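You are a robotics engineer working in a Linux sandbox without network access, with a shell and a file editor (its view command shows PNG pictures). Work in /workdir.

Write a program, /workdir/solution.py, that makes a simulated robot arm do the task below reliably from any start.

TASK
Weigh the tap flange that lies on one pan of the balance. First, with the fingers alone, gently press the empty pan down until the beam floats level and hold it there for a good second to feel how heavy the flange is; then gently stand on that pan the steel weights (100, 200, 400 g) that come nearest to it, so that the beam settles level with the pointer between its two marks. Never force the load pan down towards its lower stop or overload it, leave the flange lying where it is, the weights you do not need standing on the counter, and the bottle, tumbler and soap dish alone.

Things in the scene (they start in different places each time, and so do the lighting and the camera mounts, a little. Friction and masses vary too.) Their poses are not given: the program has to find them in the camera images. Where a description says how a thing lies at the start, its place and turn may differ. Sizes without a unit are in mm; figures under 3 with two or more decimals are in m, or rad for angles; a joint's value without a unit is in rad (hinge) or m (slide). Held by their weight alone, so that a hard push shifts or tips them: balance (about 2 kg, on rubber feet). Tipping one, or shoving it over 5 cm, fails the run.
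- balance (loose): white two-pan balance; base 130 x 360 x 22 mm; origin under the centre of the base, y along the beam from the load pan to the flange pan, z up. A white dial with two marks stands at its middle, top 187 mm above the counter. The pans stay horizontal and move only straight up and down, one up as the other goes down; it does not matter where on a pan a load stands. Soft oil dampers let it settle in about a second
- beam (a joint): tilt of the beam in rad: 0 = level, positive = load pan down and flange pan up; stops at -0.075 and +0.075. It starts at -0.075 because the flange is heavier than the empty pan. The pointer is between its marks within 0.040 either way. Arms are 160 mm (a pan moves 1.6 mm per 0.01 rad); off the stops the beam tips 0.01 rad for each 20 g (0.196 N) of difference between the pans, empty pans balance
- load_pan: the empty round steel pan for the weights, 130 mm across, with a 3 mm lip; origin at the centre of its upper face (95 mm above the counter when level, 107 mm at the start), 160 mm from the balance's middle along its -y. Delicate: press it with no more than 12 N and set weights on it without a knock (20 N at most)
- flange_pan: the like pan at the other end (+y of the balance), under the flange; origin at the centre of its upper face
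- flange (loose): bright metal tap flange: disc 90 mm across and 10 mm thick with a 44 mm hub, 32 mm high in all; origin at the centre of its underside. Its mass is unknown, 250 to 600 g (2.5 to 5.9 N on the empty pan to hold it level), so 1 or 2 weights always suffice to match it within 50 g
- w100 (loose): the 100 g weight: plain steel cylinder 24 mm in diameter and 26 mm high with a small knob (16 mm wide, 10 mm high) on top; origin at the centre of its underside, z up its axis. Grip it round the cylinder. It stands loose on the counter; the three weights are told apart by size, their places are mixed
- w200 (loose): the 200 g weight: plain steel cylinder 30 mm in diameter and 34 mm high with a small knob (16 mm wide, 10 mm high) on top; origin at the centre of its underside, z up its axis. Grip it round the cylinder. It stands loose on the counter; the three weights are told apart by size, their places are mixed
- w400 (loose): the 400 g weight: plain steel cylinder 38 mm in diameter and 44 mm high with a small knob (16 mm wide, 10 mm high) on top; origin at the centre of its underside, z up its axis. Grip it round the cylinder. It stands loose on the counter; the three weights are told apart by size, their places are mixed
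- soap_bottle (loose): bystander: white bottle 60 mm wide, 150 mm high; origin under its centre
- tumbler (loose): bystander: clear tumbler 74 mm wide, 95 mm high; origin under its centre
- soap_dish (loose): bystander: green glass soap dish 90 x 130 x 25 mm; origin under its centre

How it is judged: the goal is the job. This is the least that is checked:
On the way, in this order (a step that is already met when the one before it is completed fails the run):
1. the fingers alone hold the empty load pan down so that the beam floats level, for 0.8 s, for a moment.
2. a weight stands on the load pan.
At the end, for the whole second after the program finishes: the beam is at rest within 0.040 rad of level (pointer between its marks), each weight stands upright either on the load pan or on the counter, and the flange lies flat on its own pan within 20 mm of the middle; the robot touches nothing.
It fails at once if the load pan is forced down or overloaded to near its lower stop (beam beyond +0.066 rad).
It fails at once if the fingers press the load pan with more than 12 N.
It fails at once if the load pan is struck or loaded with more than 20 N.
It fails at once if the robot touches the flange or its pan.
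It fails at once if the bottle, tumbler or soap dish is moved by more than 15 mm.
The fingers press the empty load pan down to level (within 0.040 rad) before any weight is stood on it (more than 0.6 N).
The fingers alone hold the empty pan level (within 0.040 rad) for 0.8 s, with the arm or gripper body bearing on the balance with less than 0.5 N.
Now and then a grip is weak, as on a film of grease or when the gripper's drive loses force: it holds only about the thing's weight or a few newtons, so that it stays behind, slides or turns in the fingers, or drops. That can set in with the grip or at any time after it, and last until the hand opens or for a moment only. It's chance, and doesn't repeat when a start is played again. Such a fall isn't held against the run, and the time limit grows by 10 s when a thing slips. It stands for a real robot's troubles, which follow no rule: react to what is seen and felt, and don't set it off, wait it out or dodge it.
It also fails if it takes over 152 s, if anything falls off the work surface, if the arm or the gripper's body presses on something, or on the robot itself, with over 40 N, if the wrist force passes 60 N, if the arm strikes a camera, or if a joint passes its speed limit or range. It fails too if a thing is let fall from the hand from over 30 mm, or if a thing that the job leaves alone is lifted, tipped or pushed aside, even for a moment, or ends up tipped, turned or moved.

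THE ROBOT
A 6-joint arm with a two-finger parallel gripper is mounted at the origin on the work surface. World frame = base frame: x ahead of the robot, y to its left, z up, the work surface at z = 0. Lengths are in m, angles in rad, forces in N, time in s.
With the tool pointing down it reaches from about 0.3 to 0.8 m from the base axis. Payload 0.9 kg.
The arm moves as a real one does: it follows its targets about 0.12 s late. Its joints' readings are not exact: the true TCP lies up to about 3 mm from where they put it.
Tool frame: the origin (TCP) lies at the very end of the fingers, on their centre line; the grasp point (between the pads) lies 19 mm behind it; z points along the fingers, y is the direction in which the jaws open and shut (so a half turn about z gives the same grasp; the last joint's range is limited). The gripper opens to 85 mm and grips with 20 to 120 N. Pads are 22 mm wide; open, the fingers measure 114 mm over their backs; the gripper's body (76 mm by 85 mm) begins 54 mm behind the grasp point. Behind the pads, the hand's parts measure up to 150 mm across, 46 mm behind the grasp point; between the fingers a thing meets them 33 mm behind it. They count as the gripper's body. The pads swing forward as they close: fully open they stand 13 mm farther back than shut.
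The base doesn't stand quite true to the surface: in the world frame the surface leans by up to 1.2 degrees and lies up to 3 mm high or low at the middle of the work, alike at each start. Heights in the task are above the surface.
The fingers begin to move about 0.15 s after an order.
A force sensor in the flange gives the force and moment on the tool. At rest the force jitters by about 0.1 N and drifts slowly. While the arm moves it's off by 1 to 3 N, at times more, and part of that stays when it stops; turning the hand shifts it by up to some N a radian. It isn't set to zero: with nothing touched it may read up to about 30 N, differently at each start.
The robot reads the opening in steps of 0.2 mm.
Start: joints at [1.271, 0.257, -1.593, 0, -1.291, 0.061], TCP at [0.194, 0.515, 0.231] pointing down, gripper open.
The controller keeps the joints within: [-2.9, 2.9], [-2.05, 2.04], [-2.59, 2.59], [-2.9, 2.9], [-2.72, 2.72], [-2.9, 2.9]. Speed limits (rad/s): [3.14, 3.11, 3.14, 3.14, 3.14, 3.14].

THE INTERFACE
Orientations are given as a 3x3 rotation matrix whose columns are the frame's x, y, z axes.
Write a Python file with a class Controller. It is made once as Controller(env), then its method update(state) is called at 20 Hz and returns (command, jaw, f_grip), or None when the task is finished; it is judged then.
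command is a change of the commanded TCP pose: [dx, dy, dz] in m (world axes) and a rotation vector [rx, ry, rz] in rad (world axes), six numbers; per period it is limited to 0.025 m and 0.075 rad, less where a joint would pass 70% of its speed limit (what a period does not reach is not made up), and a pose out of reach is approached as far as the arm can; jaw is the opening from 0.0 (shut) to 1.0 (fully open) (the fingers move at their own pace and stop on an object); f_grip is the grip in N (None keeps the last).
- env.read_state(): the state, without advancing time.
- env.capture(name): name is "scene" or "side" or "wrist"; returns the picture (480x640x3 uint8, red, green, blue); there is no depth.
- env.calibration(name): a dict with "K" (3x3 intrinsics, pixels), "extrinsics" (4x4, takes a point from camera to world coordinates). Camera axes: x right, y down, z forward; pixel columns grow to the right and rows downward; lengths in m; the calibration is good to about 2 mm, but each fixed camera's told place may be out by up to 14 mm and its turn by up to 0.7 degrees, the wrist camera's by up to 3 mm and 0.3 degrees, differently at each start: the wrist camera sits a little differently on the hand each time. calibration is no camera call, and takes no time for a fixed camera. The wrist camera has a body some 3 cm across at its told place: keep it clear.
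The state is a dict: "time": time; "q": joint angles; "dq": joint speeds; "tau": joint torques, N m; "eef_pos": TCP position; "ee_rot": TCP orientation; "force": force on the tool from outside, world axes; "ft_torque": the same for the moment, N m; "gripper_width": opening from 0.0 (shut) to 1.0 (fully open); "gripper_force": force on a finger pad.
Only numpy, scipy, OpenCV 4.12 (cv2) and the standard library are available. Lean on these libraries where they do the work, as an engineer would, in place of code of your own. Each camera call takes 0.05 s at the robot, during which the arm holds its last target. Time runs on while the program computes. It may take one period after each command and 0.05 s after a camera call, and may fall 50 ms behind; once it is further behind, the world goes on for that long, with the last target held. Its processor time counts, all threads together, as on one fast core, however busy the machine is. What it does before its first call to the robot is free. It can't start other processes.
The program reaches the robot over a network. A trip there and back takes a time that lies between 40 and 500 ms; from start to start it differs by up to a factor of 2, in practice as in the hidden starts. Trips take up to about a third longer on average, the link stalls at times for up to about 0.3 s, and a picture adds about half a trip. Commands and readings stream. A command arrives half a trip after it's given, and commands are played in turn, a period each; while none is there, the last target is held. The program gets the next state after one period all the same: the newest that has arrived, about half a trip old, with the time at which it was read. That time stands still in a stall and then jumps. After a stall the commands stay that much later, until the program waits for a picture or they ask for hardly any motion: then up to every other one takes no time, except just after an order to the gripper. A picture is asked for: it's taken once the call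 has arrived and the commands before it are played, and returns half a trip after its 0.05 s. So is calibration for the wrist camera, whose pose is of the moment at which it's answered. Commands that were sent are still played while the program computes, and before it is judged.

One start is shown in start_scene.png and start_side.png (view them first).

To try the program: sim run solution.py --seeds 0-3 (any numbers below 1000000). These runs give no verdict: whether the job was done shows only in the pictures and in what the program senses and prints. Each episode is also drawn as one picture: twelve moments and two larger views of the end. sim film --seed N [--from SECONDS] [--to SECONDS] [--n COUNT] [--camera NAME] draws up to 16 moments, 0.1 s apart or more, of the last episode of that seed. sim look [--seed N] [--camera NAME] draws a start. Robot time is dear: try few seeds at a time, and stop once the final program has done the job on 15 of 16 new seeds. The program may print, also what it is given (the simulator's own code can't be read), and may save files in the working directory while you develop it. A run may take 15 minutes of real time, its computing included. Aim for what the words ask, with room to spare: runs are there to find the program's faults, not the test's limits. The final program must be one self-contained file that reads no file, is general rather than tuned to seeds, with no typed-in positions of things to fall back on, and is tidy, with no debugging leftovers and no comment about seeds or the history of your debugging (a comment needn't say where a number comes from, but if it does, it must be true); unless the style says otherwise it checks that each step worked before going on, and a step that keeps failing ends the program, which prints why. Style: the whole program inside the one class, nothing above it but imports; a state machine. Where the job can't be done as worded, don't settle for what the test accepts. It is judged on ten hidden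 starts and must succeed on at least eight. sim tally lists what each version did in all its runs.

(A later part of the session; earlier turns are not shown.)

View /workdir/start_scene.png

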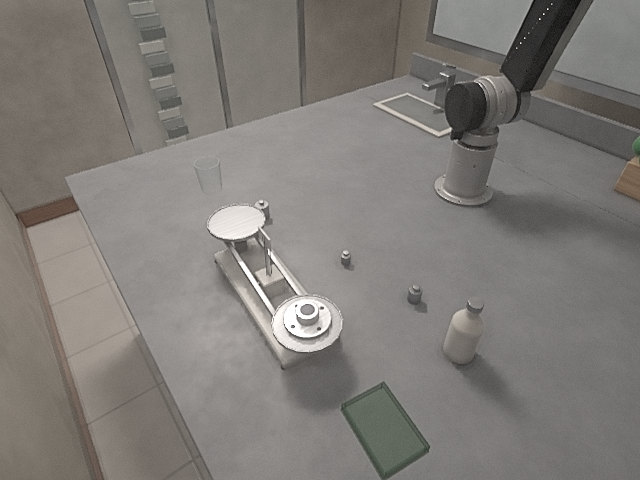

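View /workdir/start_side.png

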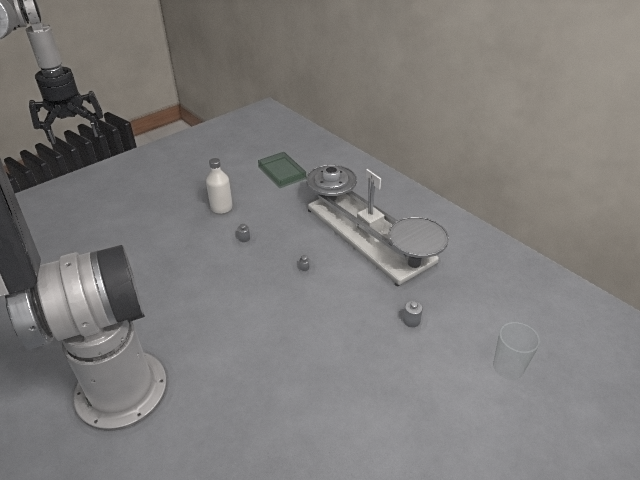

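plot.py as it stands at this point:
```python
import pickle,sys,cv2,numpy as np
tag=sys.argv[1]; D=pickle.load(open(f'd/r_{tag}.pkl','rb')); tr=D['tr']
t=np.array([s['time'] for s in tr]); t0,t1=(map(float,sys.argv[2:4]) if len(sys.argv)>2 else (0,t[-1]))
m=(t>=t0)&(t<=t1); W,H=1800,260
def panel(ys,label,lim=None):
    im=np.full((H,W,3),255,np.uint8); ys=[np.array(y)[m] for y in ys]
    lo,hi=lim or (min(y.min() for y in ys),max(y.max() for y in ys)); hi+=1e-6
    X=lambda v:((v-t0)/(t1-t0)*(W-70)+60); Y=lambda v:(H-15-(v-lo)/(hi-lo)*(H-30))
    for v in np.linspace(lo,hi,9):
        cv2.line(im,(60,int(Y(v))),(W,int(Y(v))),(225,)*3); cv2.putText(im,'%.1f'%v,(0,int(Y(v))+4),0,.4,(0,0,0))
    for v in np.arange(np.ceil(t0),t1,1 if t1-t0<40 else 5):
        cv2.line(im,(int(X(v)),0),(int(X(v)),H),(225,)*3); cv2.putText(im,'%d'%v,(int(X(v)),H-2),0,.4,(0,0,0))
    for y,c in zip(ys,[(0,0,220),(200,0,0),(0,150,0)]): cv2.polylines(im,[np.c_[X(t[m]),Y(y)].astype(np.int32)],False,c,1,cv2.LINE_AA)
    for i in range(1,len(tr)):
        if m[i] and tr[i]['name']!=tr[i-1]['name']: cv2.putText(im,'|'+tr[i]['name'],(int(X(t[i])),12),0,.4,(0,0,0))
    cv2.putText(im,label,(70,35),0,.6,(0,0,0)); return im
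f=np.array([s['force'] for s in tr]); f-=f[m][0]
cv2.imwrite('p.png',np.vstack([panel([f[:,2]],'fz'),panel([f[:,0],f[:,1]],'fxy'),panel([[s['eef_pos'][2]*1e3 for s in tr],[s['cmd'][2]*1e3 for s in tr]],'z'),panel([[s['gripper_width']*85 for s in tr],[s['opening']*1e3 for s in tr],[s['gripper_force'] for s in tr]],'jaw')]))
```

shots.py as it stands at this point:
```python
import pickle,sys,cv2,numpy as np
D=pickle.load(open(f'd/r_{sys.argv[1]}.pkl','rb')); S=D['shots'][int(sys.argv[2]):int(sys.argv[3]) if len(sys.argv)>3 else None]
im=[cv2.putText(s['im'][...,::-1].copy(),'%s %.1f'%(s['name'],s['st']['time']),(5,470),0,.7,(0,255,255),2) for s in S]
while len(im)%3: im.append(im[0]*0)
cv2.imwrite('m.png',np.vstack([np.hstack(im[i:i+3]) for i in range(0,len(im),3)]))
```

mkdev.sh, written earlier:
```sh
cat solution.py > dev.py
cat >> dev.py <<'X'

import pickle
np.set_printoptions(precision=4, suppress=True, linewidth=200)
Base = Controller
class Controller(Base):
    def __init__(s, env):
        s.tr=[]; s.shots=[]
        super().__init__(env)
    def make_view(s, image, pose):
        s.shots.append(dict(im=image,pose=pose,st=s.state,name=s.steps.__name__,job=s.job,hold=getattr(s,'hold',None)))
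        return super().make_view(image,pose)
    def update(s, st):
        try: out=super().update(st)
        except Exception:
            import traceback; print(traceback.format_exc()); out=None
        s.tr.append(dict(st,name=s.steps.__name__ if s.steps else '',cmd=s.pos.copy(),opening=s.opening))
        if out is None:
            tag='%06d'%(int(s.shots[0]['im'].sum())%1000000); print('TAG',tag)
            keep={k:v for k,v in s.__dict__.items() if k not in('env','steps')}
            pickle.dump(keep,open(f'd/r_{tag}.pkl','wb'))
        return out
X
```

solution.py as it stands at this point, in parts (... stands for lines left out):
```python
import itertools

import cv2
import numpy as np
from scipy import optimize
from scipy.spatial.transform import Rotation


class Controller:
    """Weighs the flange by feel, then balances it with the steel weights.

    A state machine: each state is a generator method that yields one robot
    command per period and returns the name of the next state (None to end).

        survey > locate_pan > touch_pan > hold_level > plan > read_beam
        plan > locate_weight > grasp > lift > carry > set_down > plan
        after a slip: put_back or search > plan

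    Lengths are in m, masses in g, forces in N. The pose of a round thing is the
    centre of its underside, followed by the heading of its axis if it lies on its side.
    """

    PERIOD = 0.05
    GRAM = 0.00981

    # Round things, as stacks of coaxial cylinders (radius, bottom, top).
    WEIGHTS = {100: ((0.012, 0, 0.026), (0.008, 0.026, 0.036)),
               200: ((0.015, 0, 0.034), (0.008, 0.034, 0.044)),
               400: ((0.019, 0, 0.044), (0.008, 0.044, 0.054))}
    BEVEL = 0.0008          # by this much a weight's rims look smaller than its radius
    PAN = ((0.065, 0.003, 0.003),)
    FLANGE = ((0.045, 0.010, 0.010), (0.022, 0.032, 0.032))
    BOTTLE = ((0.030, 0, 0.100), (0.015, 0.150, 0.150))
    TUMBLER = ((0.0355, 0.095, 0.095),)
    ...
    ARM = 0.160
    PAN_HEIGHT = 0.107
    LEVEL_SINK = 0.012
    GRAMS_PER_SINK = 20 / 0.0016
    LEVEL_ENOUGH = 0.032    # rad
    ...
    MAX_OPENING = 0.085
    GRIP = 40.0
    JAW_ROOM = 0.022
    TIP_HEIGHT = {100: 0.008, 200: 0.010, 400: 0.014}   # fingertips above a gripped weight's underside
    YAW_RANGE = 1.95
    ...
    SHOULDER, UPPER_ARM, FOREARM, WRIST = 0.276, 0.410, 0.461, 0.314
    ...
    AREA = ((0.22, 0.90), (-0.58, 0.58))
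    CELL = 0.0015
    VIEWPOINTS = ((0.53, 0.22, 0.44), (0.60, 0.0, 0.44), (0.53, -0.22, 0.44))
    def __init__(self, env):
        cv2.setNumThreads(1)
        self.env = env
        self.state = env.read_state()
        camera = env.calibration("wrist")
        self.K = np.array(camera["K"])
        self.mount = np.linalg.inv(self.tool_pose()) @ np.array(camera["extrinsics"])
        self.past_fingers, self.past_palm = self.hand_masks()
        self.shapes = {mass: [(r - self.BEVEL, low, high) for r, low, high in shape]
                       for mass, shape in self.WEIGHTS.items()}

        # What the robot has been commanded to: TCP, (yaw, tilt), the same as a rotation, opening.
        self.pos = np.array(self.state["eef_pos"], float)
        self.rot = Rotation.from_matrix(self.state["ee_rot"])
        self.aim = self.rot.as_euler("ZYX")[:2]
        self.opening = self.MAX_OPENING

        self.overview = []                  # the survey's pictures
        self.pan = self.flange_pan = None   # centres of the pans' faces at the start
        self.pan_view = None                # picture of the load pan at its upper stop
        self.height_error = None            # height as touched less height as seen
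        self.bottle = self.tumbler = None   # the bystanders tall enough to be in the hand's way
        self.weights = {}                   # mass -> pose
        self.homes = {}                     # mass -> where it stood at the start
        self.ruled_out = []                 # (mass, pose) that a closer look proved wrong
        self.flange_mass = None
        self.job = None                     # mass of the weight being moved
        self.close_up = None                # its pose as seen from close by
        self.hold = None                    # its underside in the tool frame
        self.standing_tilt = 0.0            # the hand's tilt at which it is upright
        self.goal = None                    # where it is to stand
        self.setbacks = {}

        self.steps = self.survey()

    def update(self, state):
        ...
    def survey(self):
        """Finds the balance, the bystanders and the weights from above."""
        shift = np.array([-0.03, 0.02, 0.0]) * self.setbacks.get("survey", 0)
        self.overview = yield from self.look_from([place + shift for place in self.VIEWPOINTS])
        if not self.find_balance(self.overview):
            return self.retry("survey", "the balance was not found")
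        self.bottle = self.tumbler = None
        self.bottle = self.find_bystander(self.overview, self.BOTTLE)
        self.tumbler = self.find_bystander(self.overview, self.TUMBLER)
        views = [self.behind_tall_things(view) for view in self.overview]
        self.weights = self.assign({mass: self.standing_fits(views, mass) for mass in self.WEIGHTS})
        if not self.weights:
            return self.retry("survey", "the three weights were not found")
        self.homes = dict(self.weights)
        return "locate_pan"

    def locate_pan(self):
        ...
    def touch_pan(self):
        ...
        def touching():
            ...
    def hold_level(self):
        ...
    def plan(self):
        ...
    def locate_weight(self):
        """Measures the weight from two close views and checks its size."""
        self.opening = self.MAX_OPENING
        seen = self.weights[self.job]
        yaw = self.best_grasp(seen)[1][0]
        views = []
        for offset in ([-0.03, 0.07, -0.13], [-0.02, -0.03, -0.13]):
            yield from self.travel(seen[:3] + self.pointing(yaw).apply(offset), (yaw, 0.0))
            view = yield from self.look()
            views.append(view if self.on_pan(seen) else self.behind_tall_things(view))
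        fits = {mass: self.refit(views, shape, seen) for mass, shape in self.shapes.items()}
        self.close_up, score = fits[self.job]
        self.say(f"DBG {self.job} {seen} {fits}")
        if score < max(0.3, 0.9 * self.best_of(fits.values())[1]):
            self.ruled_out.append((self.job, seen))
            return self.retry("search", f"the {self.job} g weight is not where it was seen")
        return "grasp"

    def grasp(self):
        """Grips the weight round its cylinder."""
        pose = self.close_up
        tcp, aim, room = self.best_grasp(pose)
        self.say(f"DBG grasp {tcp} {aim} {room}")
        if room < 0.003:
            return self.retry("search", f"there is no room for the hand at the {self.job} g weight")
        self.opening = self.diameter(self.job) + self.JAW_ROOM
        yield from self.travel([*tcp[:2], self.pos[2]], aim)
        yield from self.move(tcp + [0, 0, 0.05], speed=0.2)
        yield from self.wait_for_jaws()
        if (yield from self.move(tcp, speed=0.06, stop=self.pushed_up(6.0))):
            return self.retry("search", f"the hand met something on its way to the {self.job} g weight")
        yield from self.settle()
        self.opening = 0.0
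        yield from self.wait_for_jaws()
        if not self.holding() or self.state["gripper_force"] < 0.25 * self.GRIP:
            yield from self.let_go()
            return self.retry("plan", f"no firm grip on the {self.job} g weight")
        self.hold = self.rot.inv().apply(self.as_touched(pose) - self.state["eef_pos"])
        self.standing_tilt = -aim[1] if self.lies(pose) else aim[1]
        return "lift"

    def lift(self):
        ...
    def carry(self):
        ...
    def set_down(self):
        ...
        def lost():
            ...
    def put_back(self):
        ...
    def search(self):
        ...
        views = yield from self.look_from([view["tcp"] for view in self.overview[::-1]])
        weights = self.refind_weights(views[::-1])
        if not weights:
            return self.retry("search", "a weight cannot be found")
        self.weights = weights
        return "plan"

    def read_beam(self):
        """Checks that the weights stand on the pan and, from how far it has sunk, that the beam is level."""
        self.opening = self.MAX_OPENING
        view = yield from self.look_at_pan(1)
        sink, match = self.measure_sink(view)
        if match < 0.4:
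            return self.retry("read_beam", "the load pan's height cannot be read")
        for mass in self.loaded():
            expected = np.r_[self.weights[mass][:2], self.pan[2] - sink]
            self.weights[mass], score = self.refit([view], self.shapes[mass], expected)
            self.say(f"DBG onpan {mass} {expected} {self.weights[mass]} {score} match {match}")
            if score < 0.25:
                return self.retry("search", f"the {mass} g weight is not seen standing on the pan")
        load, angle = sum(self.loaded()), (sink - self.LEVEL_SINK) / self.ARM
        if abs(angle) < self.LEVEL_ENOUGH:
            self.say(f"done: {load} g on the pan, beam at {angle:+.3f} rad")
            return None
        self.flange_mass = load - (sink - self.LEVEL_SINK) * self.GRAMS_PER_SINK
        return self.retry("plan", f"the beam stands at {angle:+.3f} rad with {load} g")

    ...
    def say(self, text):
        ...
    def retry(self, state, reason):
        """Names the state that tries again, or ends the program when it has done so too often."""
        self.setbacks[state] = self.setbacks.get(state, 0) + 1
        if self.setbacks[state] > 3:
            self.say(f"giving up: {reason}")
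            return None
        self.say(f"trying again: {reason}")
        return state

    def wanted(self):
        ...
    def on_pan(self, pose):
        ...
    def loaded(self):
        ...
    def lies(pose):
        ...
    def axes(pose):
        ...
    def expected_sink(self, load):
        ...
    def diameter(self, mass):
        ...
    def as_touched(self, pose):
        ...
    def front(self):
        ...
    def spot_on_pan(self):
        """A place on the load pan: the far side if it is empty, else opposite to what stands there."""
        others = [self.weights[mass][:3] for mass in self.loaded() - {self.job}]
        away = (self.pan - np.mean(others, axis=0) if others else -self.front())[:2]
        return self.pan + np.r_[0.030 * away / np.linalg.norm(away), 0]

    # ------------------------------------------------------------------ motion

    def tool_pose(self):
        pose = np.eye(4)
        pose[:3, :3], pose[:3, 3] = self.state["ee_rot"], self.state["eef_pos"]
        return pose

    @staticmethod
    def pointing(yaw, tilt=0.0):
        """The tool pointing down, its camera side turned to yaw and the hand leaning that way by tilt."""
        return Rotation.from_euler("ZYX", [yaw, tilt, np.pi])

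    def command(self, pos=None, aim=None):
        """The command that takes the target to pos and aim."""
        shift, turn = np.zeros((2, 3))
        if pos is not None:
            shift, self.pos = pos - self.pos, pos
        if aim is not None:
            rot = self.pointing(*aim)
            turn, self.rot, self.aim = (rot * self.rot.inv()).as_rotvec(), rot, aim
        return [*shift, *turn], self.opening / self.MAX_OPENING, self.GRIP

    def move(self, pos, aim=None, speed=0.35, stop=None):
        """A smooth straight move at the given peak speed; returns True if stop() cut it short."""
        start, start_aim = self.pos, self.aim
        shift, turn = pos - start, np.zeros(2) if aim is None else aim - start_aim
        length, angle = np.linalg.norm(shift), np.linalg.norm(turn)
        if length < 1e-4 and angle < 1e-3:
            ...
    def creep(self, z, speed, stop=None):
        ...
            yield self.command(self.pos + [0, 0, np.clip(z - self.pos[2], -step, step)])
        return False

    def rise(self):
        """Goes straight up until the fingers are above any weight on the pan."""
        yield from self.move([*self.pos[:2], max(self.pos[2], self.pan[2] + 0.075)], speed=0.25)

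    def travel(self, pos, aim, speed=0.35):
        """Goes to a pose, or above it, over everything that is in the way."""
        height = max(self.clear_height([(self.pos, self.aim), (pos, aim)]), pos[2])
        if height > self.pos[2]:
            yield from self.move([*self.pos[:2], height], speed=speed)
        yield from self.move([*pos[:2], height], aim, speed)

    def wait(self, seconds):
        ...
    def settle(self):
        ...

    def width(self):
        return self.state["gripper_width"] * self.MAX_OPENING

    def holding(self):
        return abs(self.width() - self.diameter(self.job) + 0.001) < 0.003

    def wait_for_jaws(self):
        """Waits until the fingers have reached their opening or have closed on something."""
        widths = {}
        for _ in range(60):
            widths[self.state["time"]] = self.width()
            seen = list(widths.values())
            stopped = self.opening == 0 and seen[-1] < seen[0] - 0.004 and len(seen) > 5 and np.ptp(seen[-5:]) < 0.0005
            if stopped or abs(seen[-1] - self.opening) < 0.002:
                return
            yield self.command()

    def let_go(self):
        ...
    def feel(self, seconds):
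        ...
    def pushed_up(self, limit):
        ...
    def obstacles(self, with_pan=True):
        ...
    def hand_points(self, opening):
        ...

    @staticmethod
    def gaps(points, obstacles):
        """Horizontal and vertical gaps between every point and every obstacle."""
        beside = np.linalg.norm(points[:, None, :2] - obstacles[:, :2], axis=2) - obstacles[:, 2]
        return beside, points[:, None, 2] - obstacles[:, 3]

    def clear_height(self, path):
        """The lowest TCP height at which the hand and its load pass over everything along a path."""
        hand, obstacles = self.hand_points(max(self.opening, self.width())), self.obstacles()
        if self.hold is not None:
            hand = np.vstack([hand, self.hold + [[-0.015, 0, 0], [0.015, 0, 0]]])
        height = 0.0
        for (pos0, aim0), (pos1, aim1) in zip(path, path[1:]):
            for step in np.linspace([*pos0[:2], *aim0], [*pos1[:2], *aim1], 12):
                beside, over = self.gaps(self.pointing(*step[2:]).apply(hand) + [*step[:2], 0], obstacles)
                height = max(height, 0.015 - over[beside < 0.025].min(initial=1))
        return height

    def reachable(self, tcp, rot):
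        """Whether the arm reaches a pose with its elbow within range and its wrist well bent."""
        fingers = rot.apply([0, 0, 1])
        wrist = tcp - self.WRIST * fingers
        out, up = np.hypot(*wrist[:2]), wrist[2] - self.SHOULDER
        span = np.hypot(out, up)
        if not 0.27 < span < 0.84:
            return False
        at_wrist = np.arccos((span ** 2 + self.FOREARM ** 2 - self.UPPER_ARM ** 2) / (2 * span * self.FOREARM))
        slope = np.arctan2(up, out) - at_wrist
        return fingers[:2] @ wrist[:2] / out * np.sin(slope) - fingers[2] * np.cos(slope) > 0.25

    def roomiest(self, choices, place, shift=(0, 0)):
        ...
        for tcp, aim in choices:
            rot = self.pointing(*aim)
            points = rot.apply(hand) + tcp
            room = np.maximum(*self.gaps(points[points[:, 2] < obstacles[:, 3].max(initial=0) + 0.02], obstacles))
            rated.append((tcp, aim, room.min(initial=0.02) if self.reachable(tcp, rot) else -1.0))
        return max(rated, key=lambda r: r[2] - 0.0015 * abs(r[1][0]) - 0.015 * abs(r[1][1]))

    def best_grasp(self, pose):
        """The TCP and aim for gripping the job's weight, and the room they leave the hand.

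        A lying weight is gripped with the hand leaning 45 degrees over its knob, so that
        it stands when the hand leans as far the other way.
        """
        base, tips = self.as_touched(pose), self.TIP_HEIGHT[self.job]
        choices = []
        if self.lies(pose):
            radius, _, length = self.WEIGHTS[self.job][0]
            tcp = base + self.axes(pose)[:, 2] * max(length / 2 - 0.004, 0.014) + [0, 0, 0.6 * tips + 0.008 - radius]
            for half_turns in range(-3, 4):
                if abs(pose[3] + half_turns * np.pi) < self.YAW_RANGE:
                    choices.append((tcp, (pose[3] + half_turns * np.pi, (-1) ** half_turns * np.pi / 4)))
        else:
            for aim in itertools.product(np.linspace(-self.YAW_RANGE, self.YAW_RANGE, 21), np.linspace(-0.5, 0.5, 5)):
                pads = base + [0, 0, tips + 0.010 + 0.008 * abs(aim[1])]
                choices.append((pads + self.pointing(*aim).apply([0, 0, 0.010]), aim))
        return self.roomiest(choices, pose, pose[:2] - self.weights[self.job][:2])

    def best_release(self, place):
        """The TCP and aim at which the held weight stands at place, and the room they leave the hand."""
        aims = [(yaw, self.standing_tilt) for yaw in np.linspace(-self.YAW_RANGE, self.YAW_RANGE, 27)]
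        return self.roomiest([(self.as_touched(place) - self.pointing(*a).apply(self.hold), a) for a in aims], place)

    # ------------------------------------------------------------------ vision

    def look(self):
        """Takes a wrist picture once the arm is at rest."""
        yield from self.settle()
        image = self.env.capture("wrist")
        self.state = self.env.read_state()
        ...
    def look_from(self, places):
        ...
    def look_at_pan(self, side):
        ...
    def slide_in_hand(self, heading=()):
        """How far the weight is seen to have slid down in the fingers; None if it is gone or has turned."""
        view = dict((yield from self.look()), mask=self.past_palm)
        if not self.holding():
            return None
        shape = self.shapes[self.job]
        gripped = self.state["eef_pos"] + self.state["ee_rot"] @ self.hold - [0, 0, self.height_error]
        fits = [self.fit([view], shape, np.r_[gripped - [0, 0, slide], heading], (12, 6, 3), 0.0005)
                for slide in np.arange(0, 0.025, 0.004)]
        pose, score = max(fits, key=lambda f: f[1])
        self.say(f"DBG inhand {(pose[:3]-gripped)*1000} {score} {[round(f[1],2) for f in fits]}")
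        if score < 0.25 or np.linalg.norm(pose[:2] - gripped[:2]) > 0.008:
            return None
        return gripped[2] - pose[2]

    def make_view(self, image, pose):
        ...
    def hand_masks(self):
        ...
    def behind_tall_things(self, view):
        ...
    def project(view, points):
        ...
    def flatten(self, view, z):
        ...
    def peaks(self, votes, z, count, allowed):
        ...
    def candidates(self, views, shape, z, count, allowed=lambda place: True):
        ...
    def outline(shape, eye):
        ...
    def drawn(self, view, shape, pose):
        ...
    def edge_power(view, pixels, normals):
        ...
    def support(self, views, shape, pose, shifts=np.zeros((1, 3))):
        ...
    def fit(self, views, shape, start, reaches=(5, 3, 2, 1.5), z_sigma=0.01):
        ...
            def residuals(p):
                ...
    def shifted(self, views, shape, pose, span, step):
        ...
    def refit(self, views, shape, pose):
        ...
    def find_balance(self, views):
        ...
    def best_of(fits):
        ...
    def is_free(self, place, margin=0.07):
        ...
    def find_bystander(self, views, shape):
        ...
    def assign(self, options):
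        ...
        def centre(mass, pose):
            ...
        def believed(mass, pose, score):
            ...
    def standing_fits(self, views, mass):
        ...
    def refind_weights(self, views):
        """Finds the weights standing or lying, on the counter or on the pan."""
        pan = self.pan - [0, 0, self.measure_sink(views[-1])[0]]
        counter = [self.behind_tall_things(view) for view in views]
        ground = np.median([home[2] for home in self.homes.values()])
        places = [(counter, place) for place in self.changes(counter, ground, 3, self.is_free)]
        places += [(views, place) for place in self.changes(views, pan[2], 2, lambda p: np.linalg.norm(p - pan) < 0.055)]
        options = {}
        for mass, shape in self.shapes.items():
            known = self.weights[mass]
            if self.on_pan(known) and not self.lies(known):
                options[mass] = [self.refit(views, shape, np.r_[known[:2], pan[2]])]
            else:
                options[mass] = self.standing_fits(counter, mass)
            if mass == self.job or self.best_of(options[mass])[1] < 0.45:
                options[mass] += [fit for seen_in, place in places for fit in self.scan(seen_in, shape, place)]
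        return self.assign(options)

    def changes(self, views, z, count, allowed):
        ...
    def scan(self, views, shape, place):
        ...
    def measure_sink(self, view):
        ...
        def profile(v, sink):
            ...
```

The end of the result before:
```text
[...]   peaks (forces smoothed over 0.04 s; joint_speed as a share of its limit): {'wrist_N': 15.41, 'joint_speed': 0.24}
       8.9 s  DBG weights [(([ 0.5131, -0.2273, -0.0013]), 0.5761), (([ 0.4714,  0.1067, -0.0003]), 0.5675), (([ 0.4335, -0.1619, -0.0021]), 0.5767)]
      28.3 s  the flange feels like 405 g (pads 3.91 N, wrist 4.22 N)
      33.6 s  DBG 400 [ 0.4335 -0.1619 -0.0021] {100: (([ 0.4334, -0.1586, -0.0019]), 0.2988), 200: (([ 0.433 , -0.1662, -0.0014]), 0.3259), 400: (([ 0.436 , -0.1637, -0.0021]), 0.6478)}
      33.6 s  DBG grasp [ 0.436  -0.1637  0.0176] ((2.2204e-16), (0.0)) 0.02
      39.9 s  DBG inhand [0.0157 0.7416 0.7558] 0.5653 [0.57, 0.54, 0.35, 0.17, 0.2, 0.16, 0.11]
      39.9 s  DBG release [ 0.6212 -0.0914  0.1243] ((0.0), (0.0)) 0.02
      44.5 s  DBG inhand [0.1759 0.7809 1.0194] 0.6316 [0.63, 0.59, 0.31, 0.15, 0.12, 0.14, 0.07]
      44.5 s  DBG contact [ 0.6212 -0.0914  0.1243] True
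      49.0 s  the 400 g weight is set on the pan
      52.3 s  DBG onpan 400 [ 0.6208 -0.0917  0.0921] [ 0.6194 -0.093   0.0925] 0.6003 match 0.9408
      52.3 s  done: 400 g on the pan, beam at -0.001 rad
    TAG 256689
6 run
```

```bash
cd /workdir; python3 plot.py 634456 38 47; cp p.png p1.png; python3 plot.py 599223 38 44; cp p.png p2.png; python3 plot.py 782088 60 65; cp p.png p3.png; python3 plot.py 018297 59 92; cp p.png p4.png; python3 -c "
import cv2,numpy as np
a=[cv2.resize(cv2.imread(f'p{i}.png'),None,fx=.55,fy=.8,interpolation=cv2.INTER_AREA) for i in (1,2,3,4)]
cv2.imwrite('p.png',np.vstack([np.hstack(a[:2]),np.hstack(a[2:])]))"; python3 shots.py 018297 9 18
```

View /workdir/p.png

View /workdir/m.png

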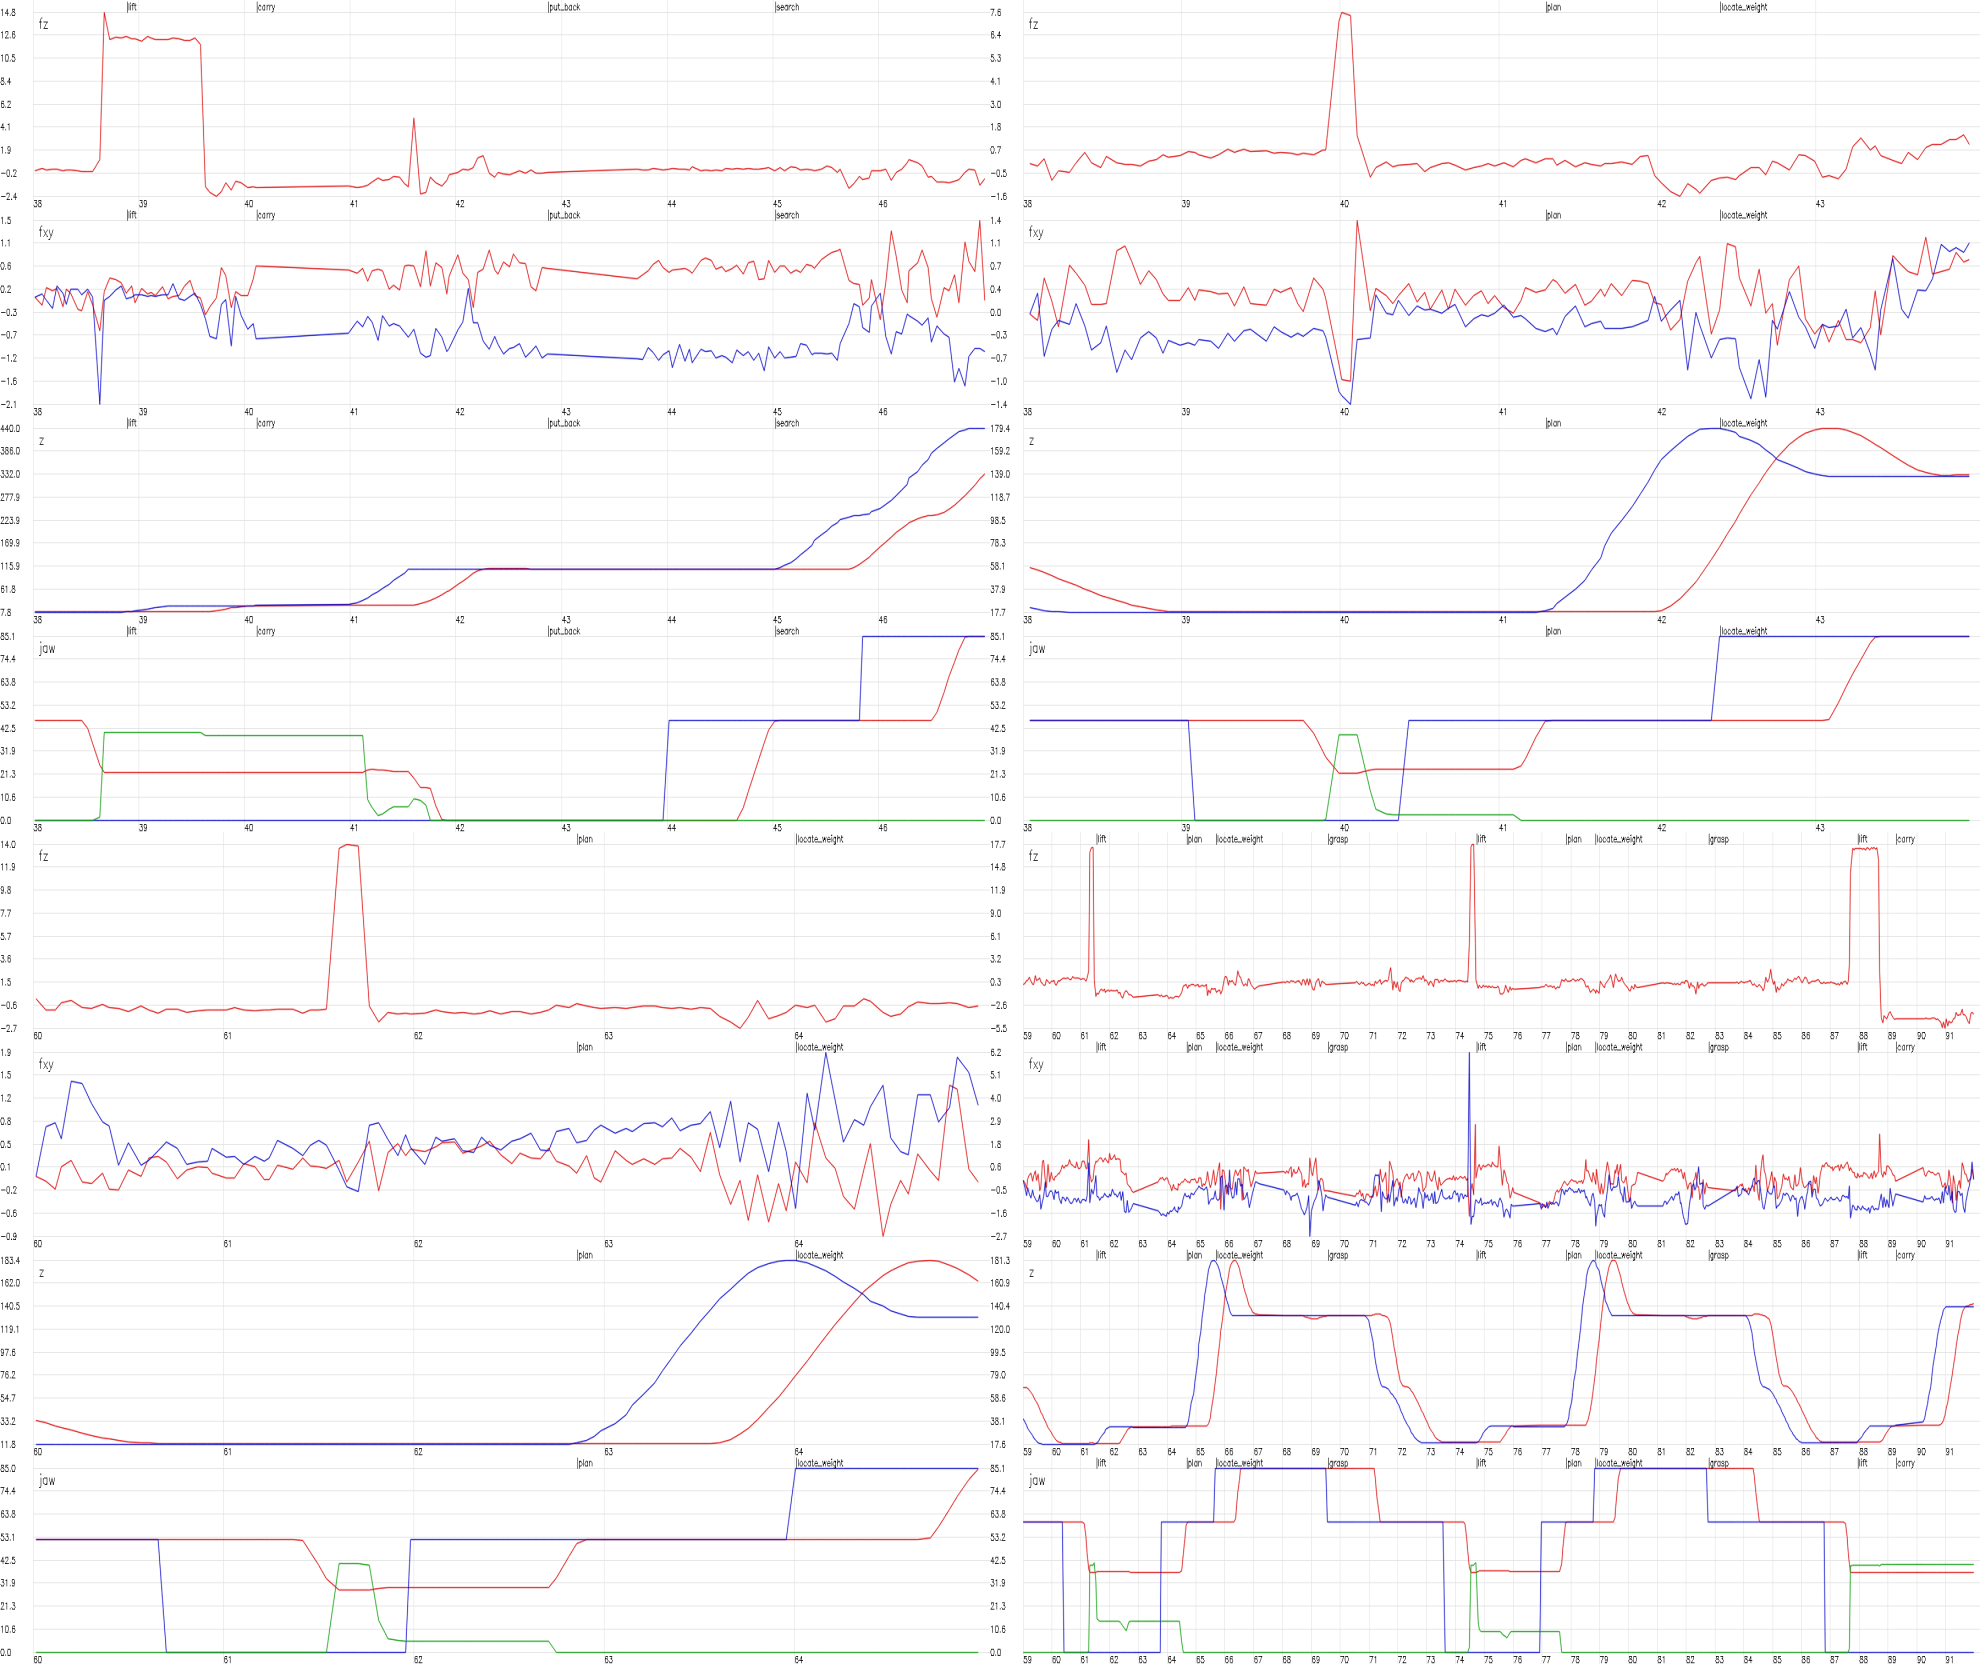

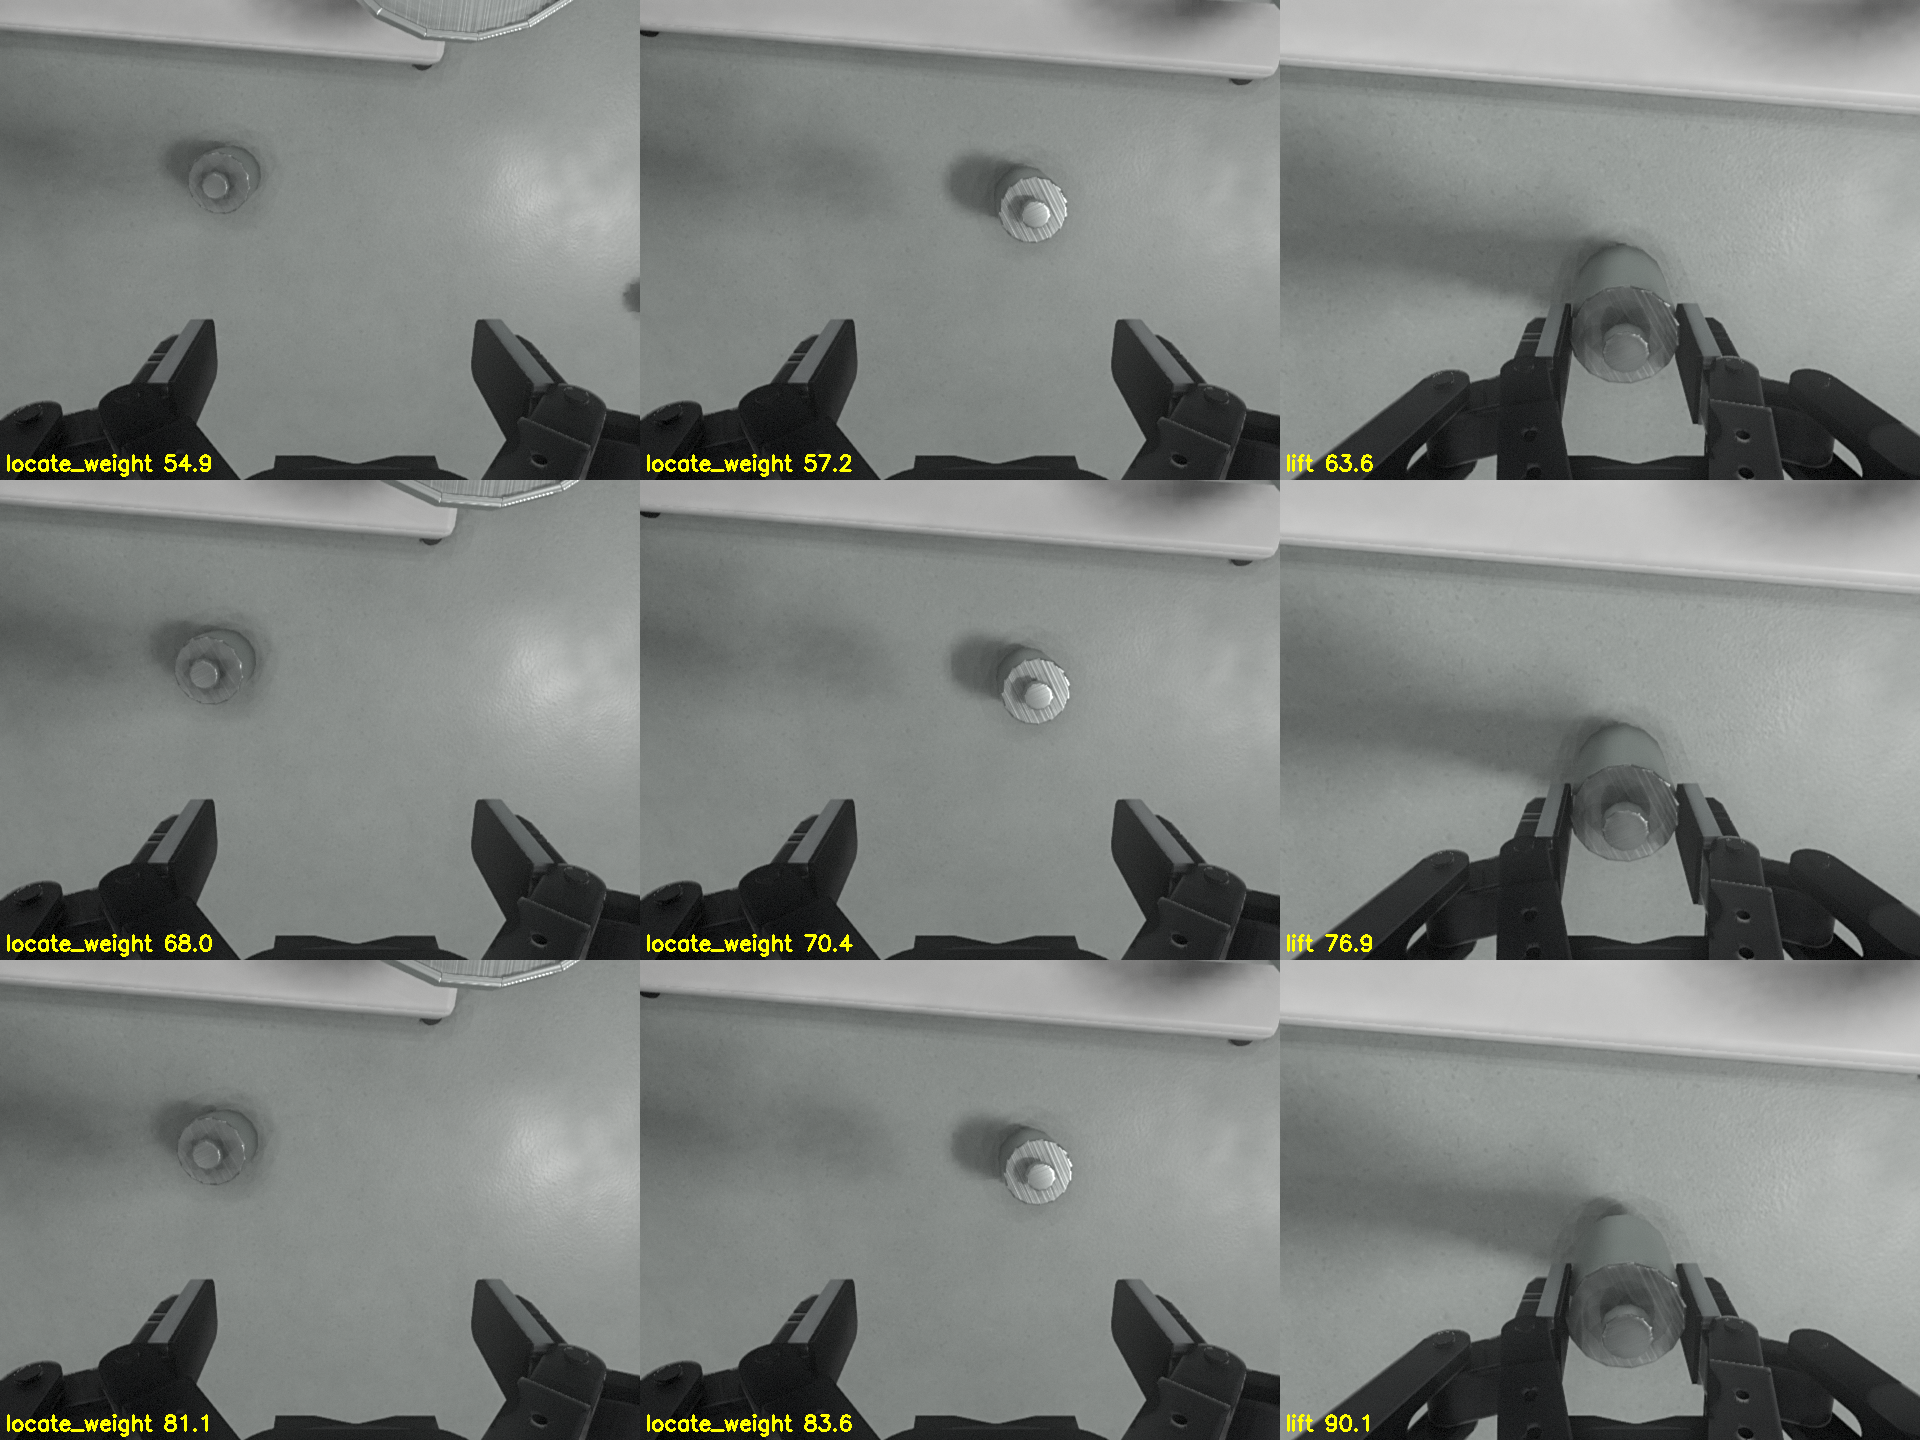

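```bash
cd /workdir; cat > ed2.py <<'E'
s=open('solution.py').read()
def R(a,b,n=1):
    global s
    assert s.count(a)==n,(s.count(a),a); s=s.replace(a,b)
def B(a,b,new):
    global s
    i=s.index(a); j=s.index(b,i); s=s[:i]+new+s[j:]
R('''        plan > locate_weight > grasp > lift > carry > set_down > plan
        after a slip: put_back or search > plan
''','''        plan > locate_weight > reach > grip > lift > carry > set_down > plan
        after a slip: grip again, or put_back > plan, or search > plan
''')
R('return "grasp"','return "reach"')
B('    def grasp(self):','    def read_beam','''    def reach(self):
        """Brings the open fingers down round the weight."""
        tcp, aim, room = self.best_grasp(self.close_up, self.close_up[:2] - self.weights[self.job][:2])
        self.say(f"DBG grasp {tcp} {aim} {room}")
        if room < 0.003:
            return self.retry("search", f"there is no room for the hand at the {self.job} g weight")
        self.opening = self.diameter(self.job) + self.JAW_ROOM
        yield from self.travel([*tcp[:2], self.pos[2]], aim)
        yield from self.move(tcp + [0, 0, 0.05], speed=0.2)
        yield from self.wait_for_jaws()
        if (yield from self.move(tcp, speed=0.06, stop=self.pushed_up(6.0))):
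            return self.retry("search", f"the hand met something on its way to the {self.job} g weight")
        return "grip"

    def grip(self):
        """Grips the weight round its cylinder."""
        yield from self.settle()
        self.opening = 0.0
        yield from self.wait_for_jaws()
        if not self.firm():
            state = "grip" if self.holding() else "plan"
            yield from self.let_go()
            return self.retry(state, f"no firm grip on the {self.job} g weight")
        self.hold = self.rot.inv().apply(self.as_touched(self.close_up) - self.state["eef_pos"])
        self.standing_tilt = -self.aim[1] if self.lies(self.close_up) else self.aim[1]
        return "lift"

    def lift(self):
        """Lifts the weight a little and checks that it came along."""
        gripped_at = self.pos
        yield from self.move(gripped_at + [0, 0, 0.015 + 0.012 * self.on_pan(self.close_up)], speed=0.05)
        slide = yield from self.slide_in_hand(self.close_up[3:])
        if slide is not None and slide < 0.005 and self.firm():
            return "carry"
        if self.width() > 0.008:
            down = min(self.pos[2], gripped_at[2] + max(slide or 0, 0))
            yield from self.creep(down, 0.008, self.pushed_up(6.0))
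            yield from self.settle()
        yield from self.let_go()
        if slide is None:
            return self.retry("plan", f"the {self.job} g weight slipped out as it was lifted")
        yield from self.move(gripped_at, speed=0.04, stop=self.pushed_up(6.0))
        return self.retry("grip", f"the {self.job} g weight slipped as it was lifted")

    def carry(self):
        """Carries the weight low to above its new place and checks how it sits in the fingers.

        It comes to the pan and leaves it from the front, so as not to pass over the balance.
        """
        if self.lies(self.close_up) and abs(self.standing_tilt) < 0.1:
            self.goal, above, aim = self.handier_lie()
            room = 0.0
        else:
            self.goal = self.spot_on_pan() if self.job in self.wanted() else self.spot_on_counter()
            above, aim, room = self.best_release(self.goal)
        self.say(f"DBG release {self.goal} {above} {aim} {room}")
        if room < 0:
            return "put_back"
        if self.on_pan(self.close_up) != self.on_pan(self.goal):
            yield from self.travel(self.gate(), aim, 0.22, stop=lambda: not self.firm())
            if not self.firm():
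                return "put_back"
        yield from self.travel(above + [0, 0, 0.015], aim, 0.18, stop=lambda: not self.holding())
        slide = yield from self.slide_in_hand(self.goal[3:])
        if slide is None or slide > 0.012:
            return "put_back"
        if slide > 0.003:
            self.hold = self.hold + self.rot.inv().apply([0, 0, -slide])
        return "set_down"

    def set_down(self):
        """Lowers the weight until it stands, follows the pan down a little if it gives way, and lets go."""
        contact = self.as_touched(self.goal) - self.rot.apply(self.hold)
        gives_way = False
        if self.on_pan(self.goal):
            load = sum(self.loaded() - {self.job})
            contact[2] -= self.expected_sink(load)
            gives_way = self.expected_sink(load + self.job) > self.expected_sink(load) + 0.005
        self.say(f"DBG contact {contact} {gives_way}")
        if (yield from self.move(contact + [0, 0, 0.005], speed=0.06, stop=lambda: not self.holding())):
            return "put_back"
        yield from self.settle()
        if gives_way:
            yield from self.creep(contact[2] - 0.007, 0.006, self.pushed_up(6.5))
        else:
            yield from self.creep(contact[2] - 0.004, 0.004, self.pushed_up(1.5))
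        yield from self.settle()
        slipped = not self.holding()
        yield from self.let_go()
        self.weights[self.job] = self.goal
        if slipped:
            return self.retry("search", f"the {self.job} g weight slipped as it was set down")
        self.say(f"the {self.job} g weight is set on the {'pan' if self.on_pan(self.goal) else 'counter'}")
        return "plan"

    def put_back(self):
        """After a slip: if the weight still hangs in the fingers, lowers it on to the counter by feel."""
        def dropped():
            return self.width() < 0.008

        yield from self.settle()
        place = self.spot_on_counter()
        contact, aim, _ = self.best_release(place)
        hang = np.array([0, 0, self.WEIGHTS[self.job][1][2] - self.TIP_HEIGHT[self.job]])
        self.hold = self.hold - self.rot.inv().apply(hang)
        yield from self.travel(contact + hang, aim, 0.18, stop=dropped)
        yield from self.move(contact + hang, speed=0.15, stop=dropped)
        yield from self.settle()
        pushed = self.pushed_up(2.0)
        yield from self.creep(contact[2] - 0.002, 0.007, lambda: pushed() or dropped())
        yield from self.settle()
        lost = dropped()
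        yield from self.let_go()
        if lost:
            return self.retry("search", f"the {self.job} g weight fell from the fingers")
        self.weights[self.job] = place
        return self.retry("plan", f"the {self.job} g weight was not held well and is put down")

    def search(self):
        """Looks for the weights afresh from the survey's viewpoints."""
        yield from self.move([*self.pos[:2], max(self.pos[2], self.pan[2] + 0.13)], speed=0.25)
        self.opening = self.MAX_OPENING
        views = yield from self.look_from([view["tcp"] for view in self.overview])
        weights = self.refind_weights(views)
        if not weights:
            return self.retry("search", "a weight cannot be found")
        self.weights = weights
        return "plan"

''')
R('''        self.homes = dict(self.weights)
''','''        self.ground = np.median([pose[2] for pose in self.weights.values()])
''')
R('''        self.homes = {}                     # mass -> where it stood at the start
''','''        self.ground = 0.0                   # the counter's height under the weights
''')
R('''        ground = np.median([home[2] for home in self.homes.values()])
''','')
R('self.changes(counter, ground, 3','self.changes(counter, self.ground, 3')
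R('''self.setbacks.get("survey", 0)''','''self.setbacks["survey", None]''')
R('self.setbacks = {}','self.setbacks = collections.Counter()')
R('import itertools\n','import collections\nimport itertools\n')
R('''        self.setbacks[state] = self.setbacks.get(state, 0) + 1
        if self.setbacks[state] > 3:''','''        self.setbacks[state, self.job] += 1
        if self.setbacks[state, self.job] > self.RETRIES:''')
R('''    GRAM = 0.00981
''','''    GRAM = 0.00981
    RETRIES = 4
''')
R('''        return self.pan + np.r_[0.030 * away / np.linalg.norm(away), 0]
''','''        return self.pan + np.r_[0.030 * away / np.linalg.norm(away), 0]

    def gate(self):
        """The point over the counter from which the load pan is approached."""
        return np.r_[(self.pan + 0.15 * self.front())[:2], self.ground + 0.05]

    def free_spots(self):
        """Places on the counter in front of the balance: the roomy ones first, and of those the nearest."""
        grid = itertools.product(np.arange(0.13, 0.28, 0.03), np.arange(-0.4, 1.01, 0.1))
        spots = np.array([self.pan + a * self.front() + b * (self.flange_pan - self.pan) for a, b in grid])
        spots[:, 2] = self.ground
        spots = spots[np.hypot(*spots[:, :2].T) > 0.36]
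        room = np.minimum(self.gaps(spots, self.obstacles())[0].min(axis=1), 0.065)
        return spots[np.argsort(np.linalg.norm((spots - self.pos)[:, :2], axis=1) - 20 * room)]

    def spot_on_counter(self):
        """The first free spot at which the hand can stand the held weight."""
        spots = self.free_spots()
        return next((spot for spot in spots[:25] if self.best_release(spot)[2] > 0.01), spots[0])

    def handier_lie(self):
        """A pose in which the held, lying weight can be gripped to stand it up; the TCP and aim that lay it so."""
        radius, choices = self.diameter(self.job) / 2, []
        for spot, yaw in itertools.product(self.free_spots()[:25], (-np.pi / 2, np.pi / 2)):
            pose = np.r_[spot + [0, 0, radius], self.close_up[3] + yaw - self.aim[0]]
            tcp = self.as_touched(pose) - self.pointing(yaw).apply(self.hold)
            leaning = self.roomiest(self.lying_grasps(pose, np.pi / 4), pose)[2]
            choices.append((min(leaning, self.roomiest([(tcp, (yaw, 0.0))], pose)[2]), pose, tcp, (yaw, 0.0)))
        return max(choices, key=lambda choice: choice[0])[1:]
''')
B('    def travel(','    def wait(','''    def travel(self, pos, aim, speed=0.35, stop=None):
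        """Goes to a pose, or above it, over everything that is in the way."""
        height = max(self.clear_height(pos, aim), pos[2])
        if height > self.pos[2] and (yield from self.move([*self.pos[:2], height], speed=speed, stop=stop)):
            return
        yield from self.move([*pos[:2], height], aim, speed, stop)

''')
B('    def clear_height(','    def reachable','''    def clear_height(self, pos, aim):
        """The lowest TCP height at which the hand and its load pass over everything on the way to a pose."""
        hand, obstacles = self.hand_points(max(self.opening, self.width())), self.obstacles()
        if self.hold is not None:
            hand = np.vstack([hand, self.hold + [[-0.015, 0, 0], [0.015, 0, 0]]])
        height = 0.0
        for step in np.linspace([*self.pos[:2], *self.aim], [*pos[:2], *aim], 16):
            beside, over = self.gaps(self.pointing(*step[2:]).apply(hand) + [*step[:2], 0], obstacles)
            height = max(height, 0.015 - over[beside < 0.025].min(initial=1))
        return height

''')
R('''    def wait_for_jaws(self):''','''    def firm(self):
        return self.holding() and self.state["gripper_force"] > 0.6 * self.GRIP

    def wait_for_jaws(self):''')
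B('    def best_grasp(','    # ------------------------------------------------------------------ vision','''    def lying_grasps(self, pose, lean):
        """The (TCP, aim) that grip the job's lying weight with the hand leaning over its knob."""
        radius, _, length = self.WEIGHTS[self.job][0]
        along = max(length / 2 - 0.004, 0.014) if lean else length / 2
        height = 0.6 * self.TIP_HEIGHT[self.job] + 0.011 * np.sin(lean)
        tcp = self.as_touched(pose) + along * self.axes(pose)[:, 2] + [0, 0, height - radius]
        yaws = [((pose[3] + half * np.pi + np.pi) % (2 * np.pi) - np.pi, sign) for half, sign in ((0, 1), (1, -1))]
        return [(tcp, (yaw, sign * lean)) for yaw, sign in yaws if abs(yaw) < self.YAW_RANGE]

    def best_grasp(self, pose, shift=(0, 0)):
        """The TCP and aim for gripping the job's weight, and the room they leave the hand.

        A lying weight is gripped at 45 degrees, so that it stands when the hand leans as far
        the other way; where that cannot be done it is gripped from above, to be laid elsewhere.
        """
        if self.lies(pose):
            leaning = self.roomiest(self.lying_grasps(pose, np.pi / 4), pose, shift)
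            return leaning if leaning[2] > 0.006 else self.roomiest(self.lying_grasps(pose, 0.0), pose, shift)
        choices = []
        for aim in itertools.product(np.linspace(-self.YAW_RANGE, self.YAW_RANGE, 21), np.linspace(-0.5, 0.5, 5)):
            pads = self.as_touched(pose) + [0, 0, self.TIP_HEIGHT[self.job] + 0.010 + 0.008 * abs(aim[1])]
            choices.append((pads + self.pointing(*aim).apply([0, 0, 0.010]), aim))
        return self.roomiest(choices, pose, shift)

    def best_release(self, place):
        """The TCP and aim at which the held weight stands at place, and the room they leave the hand."""
        aims = [(yaw, self.standing_tilt) for yaw in np.linspace(-self.YAW_RANGE, self.YAW_RANGE, 21)]
        if self.on_pan(place):
            aims = [aim for aim in aims if self.reachable(self.gate(), self.pointing(*aim))] or aims
        return self.roomiest([(self.as_touched(place) - self.pointing(*a).apply(self.hold), a) for a in aims], place)

''')
R('''        view = dict((yield from self.look()), mask=self.past_palm)
        if not self.holding():
            return None
''','''        if self.holding():
            view = dict((yield from self.look()), mask=self.past_palm)
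        if not self.holding():
            return None
''')
open('solution.py','w').write(s)
E
python3 ed2.py; sh mkdev.sh
cat > mktest.sh <<'E'
# recovery test: the first weight is deliberately laid on its side on the counter
sh mkdev.sh; cp dev.py topple.py
cat >> topple.py <<X

Dev = Controller
class Controller(Dev):
    done = False
    def carry(s):
        if s.done: return (yield from super().carry())
        s.done = True
        yaw = $1
        spot = s.free_spots()[0]
        yield from s.travel(spot+[0,0,.05], (yaw, 0.0), .2)
        yield from s.move(spot+[0,0,.05], (yaw, 0.0), .2)
        yield from s.move(spot+[0,0,.035], (yaw, $2), .2)
        yield from s.settle()
        yield from s.let_go()
        return s.retry("search", "TEST toppled")
X
E
sh mktest.sh 0.3 0.95; sim run topple.py --seeds 19 | grep -v -e bystander -e printed| sed 's/np.float64//g; s/array//g; s/\([0-9]\.[0-9]\{4\}\)[0-9]*/\1/g'
```

```text
seed 19: stopped at 42.43 s: the arm or the gripper's body pressed on something with over 40 N (gripper body/arm wrist3 on load_pan_c0) (42.43 s, 1.48 s of it while the program computed)
  peaks (forces smoothed over 0.04 s; joint_speed as a share of its limit): {'wrist_N': 29.65, 'joint_speed': 0.35}
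       8.9 s  DBG weights [(([ 0.5131, -0.2273, -0.0013]), 0.5761), (([ 0.4714,  0.1067, -0.0003]), 0.5675), (([ 0.4335, -0.1619, -0.0021]), 0.5767)]
      28.2 s  the flange feels like 407 g (pads 3.93 N, wrist 4.31 N)
      33.6 s  DBG 400 [ 0.4335 -0.1619 -0.0021] {100: (([ 0.4334, -0.1586, -0.0023]), 0.3144), 200: (([ 0.4329, -0.1663, -0.0014]), 0.3289), 400: (([ 0.436 , -0.1636, -0.0021]), 0.6506)}
      33.6 s  DBG grasp [ 0.436  -0.1636  0.0179] ((2.2204e-16), (0.0)) 0.02
      39.8 s  DBG inhand [-0.0118  0.7379  0.7119] 0.5737 [0.57, 0.54, 0.38, 0.2, 0.19, 0.18, 0.08]
seed 19 drawn, picture: /workdir/pics/film_28_19.png
1 run
```

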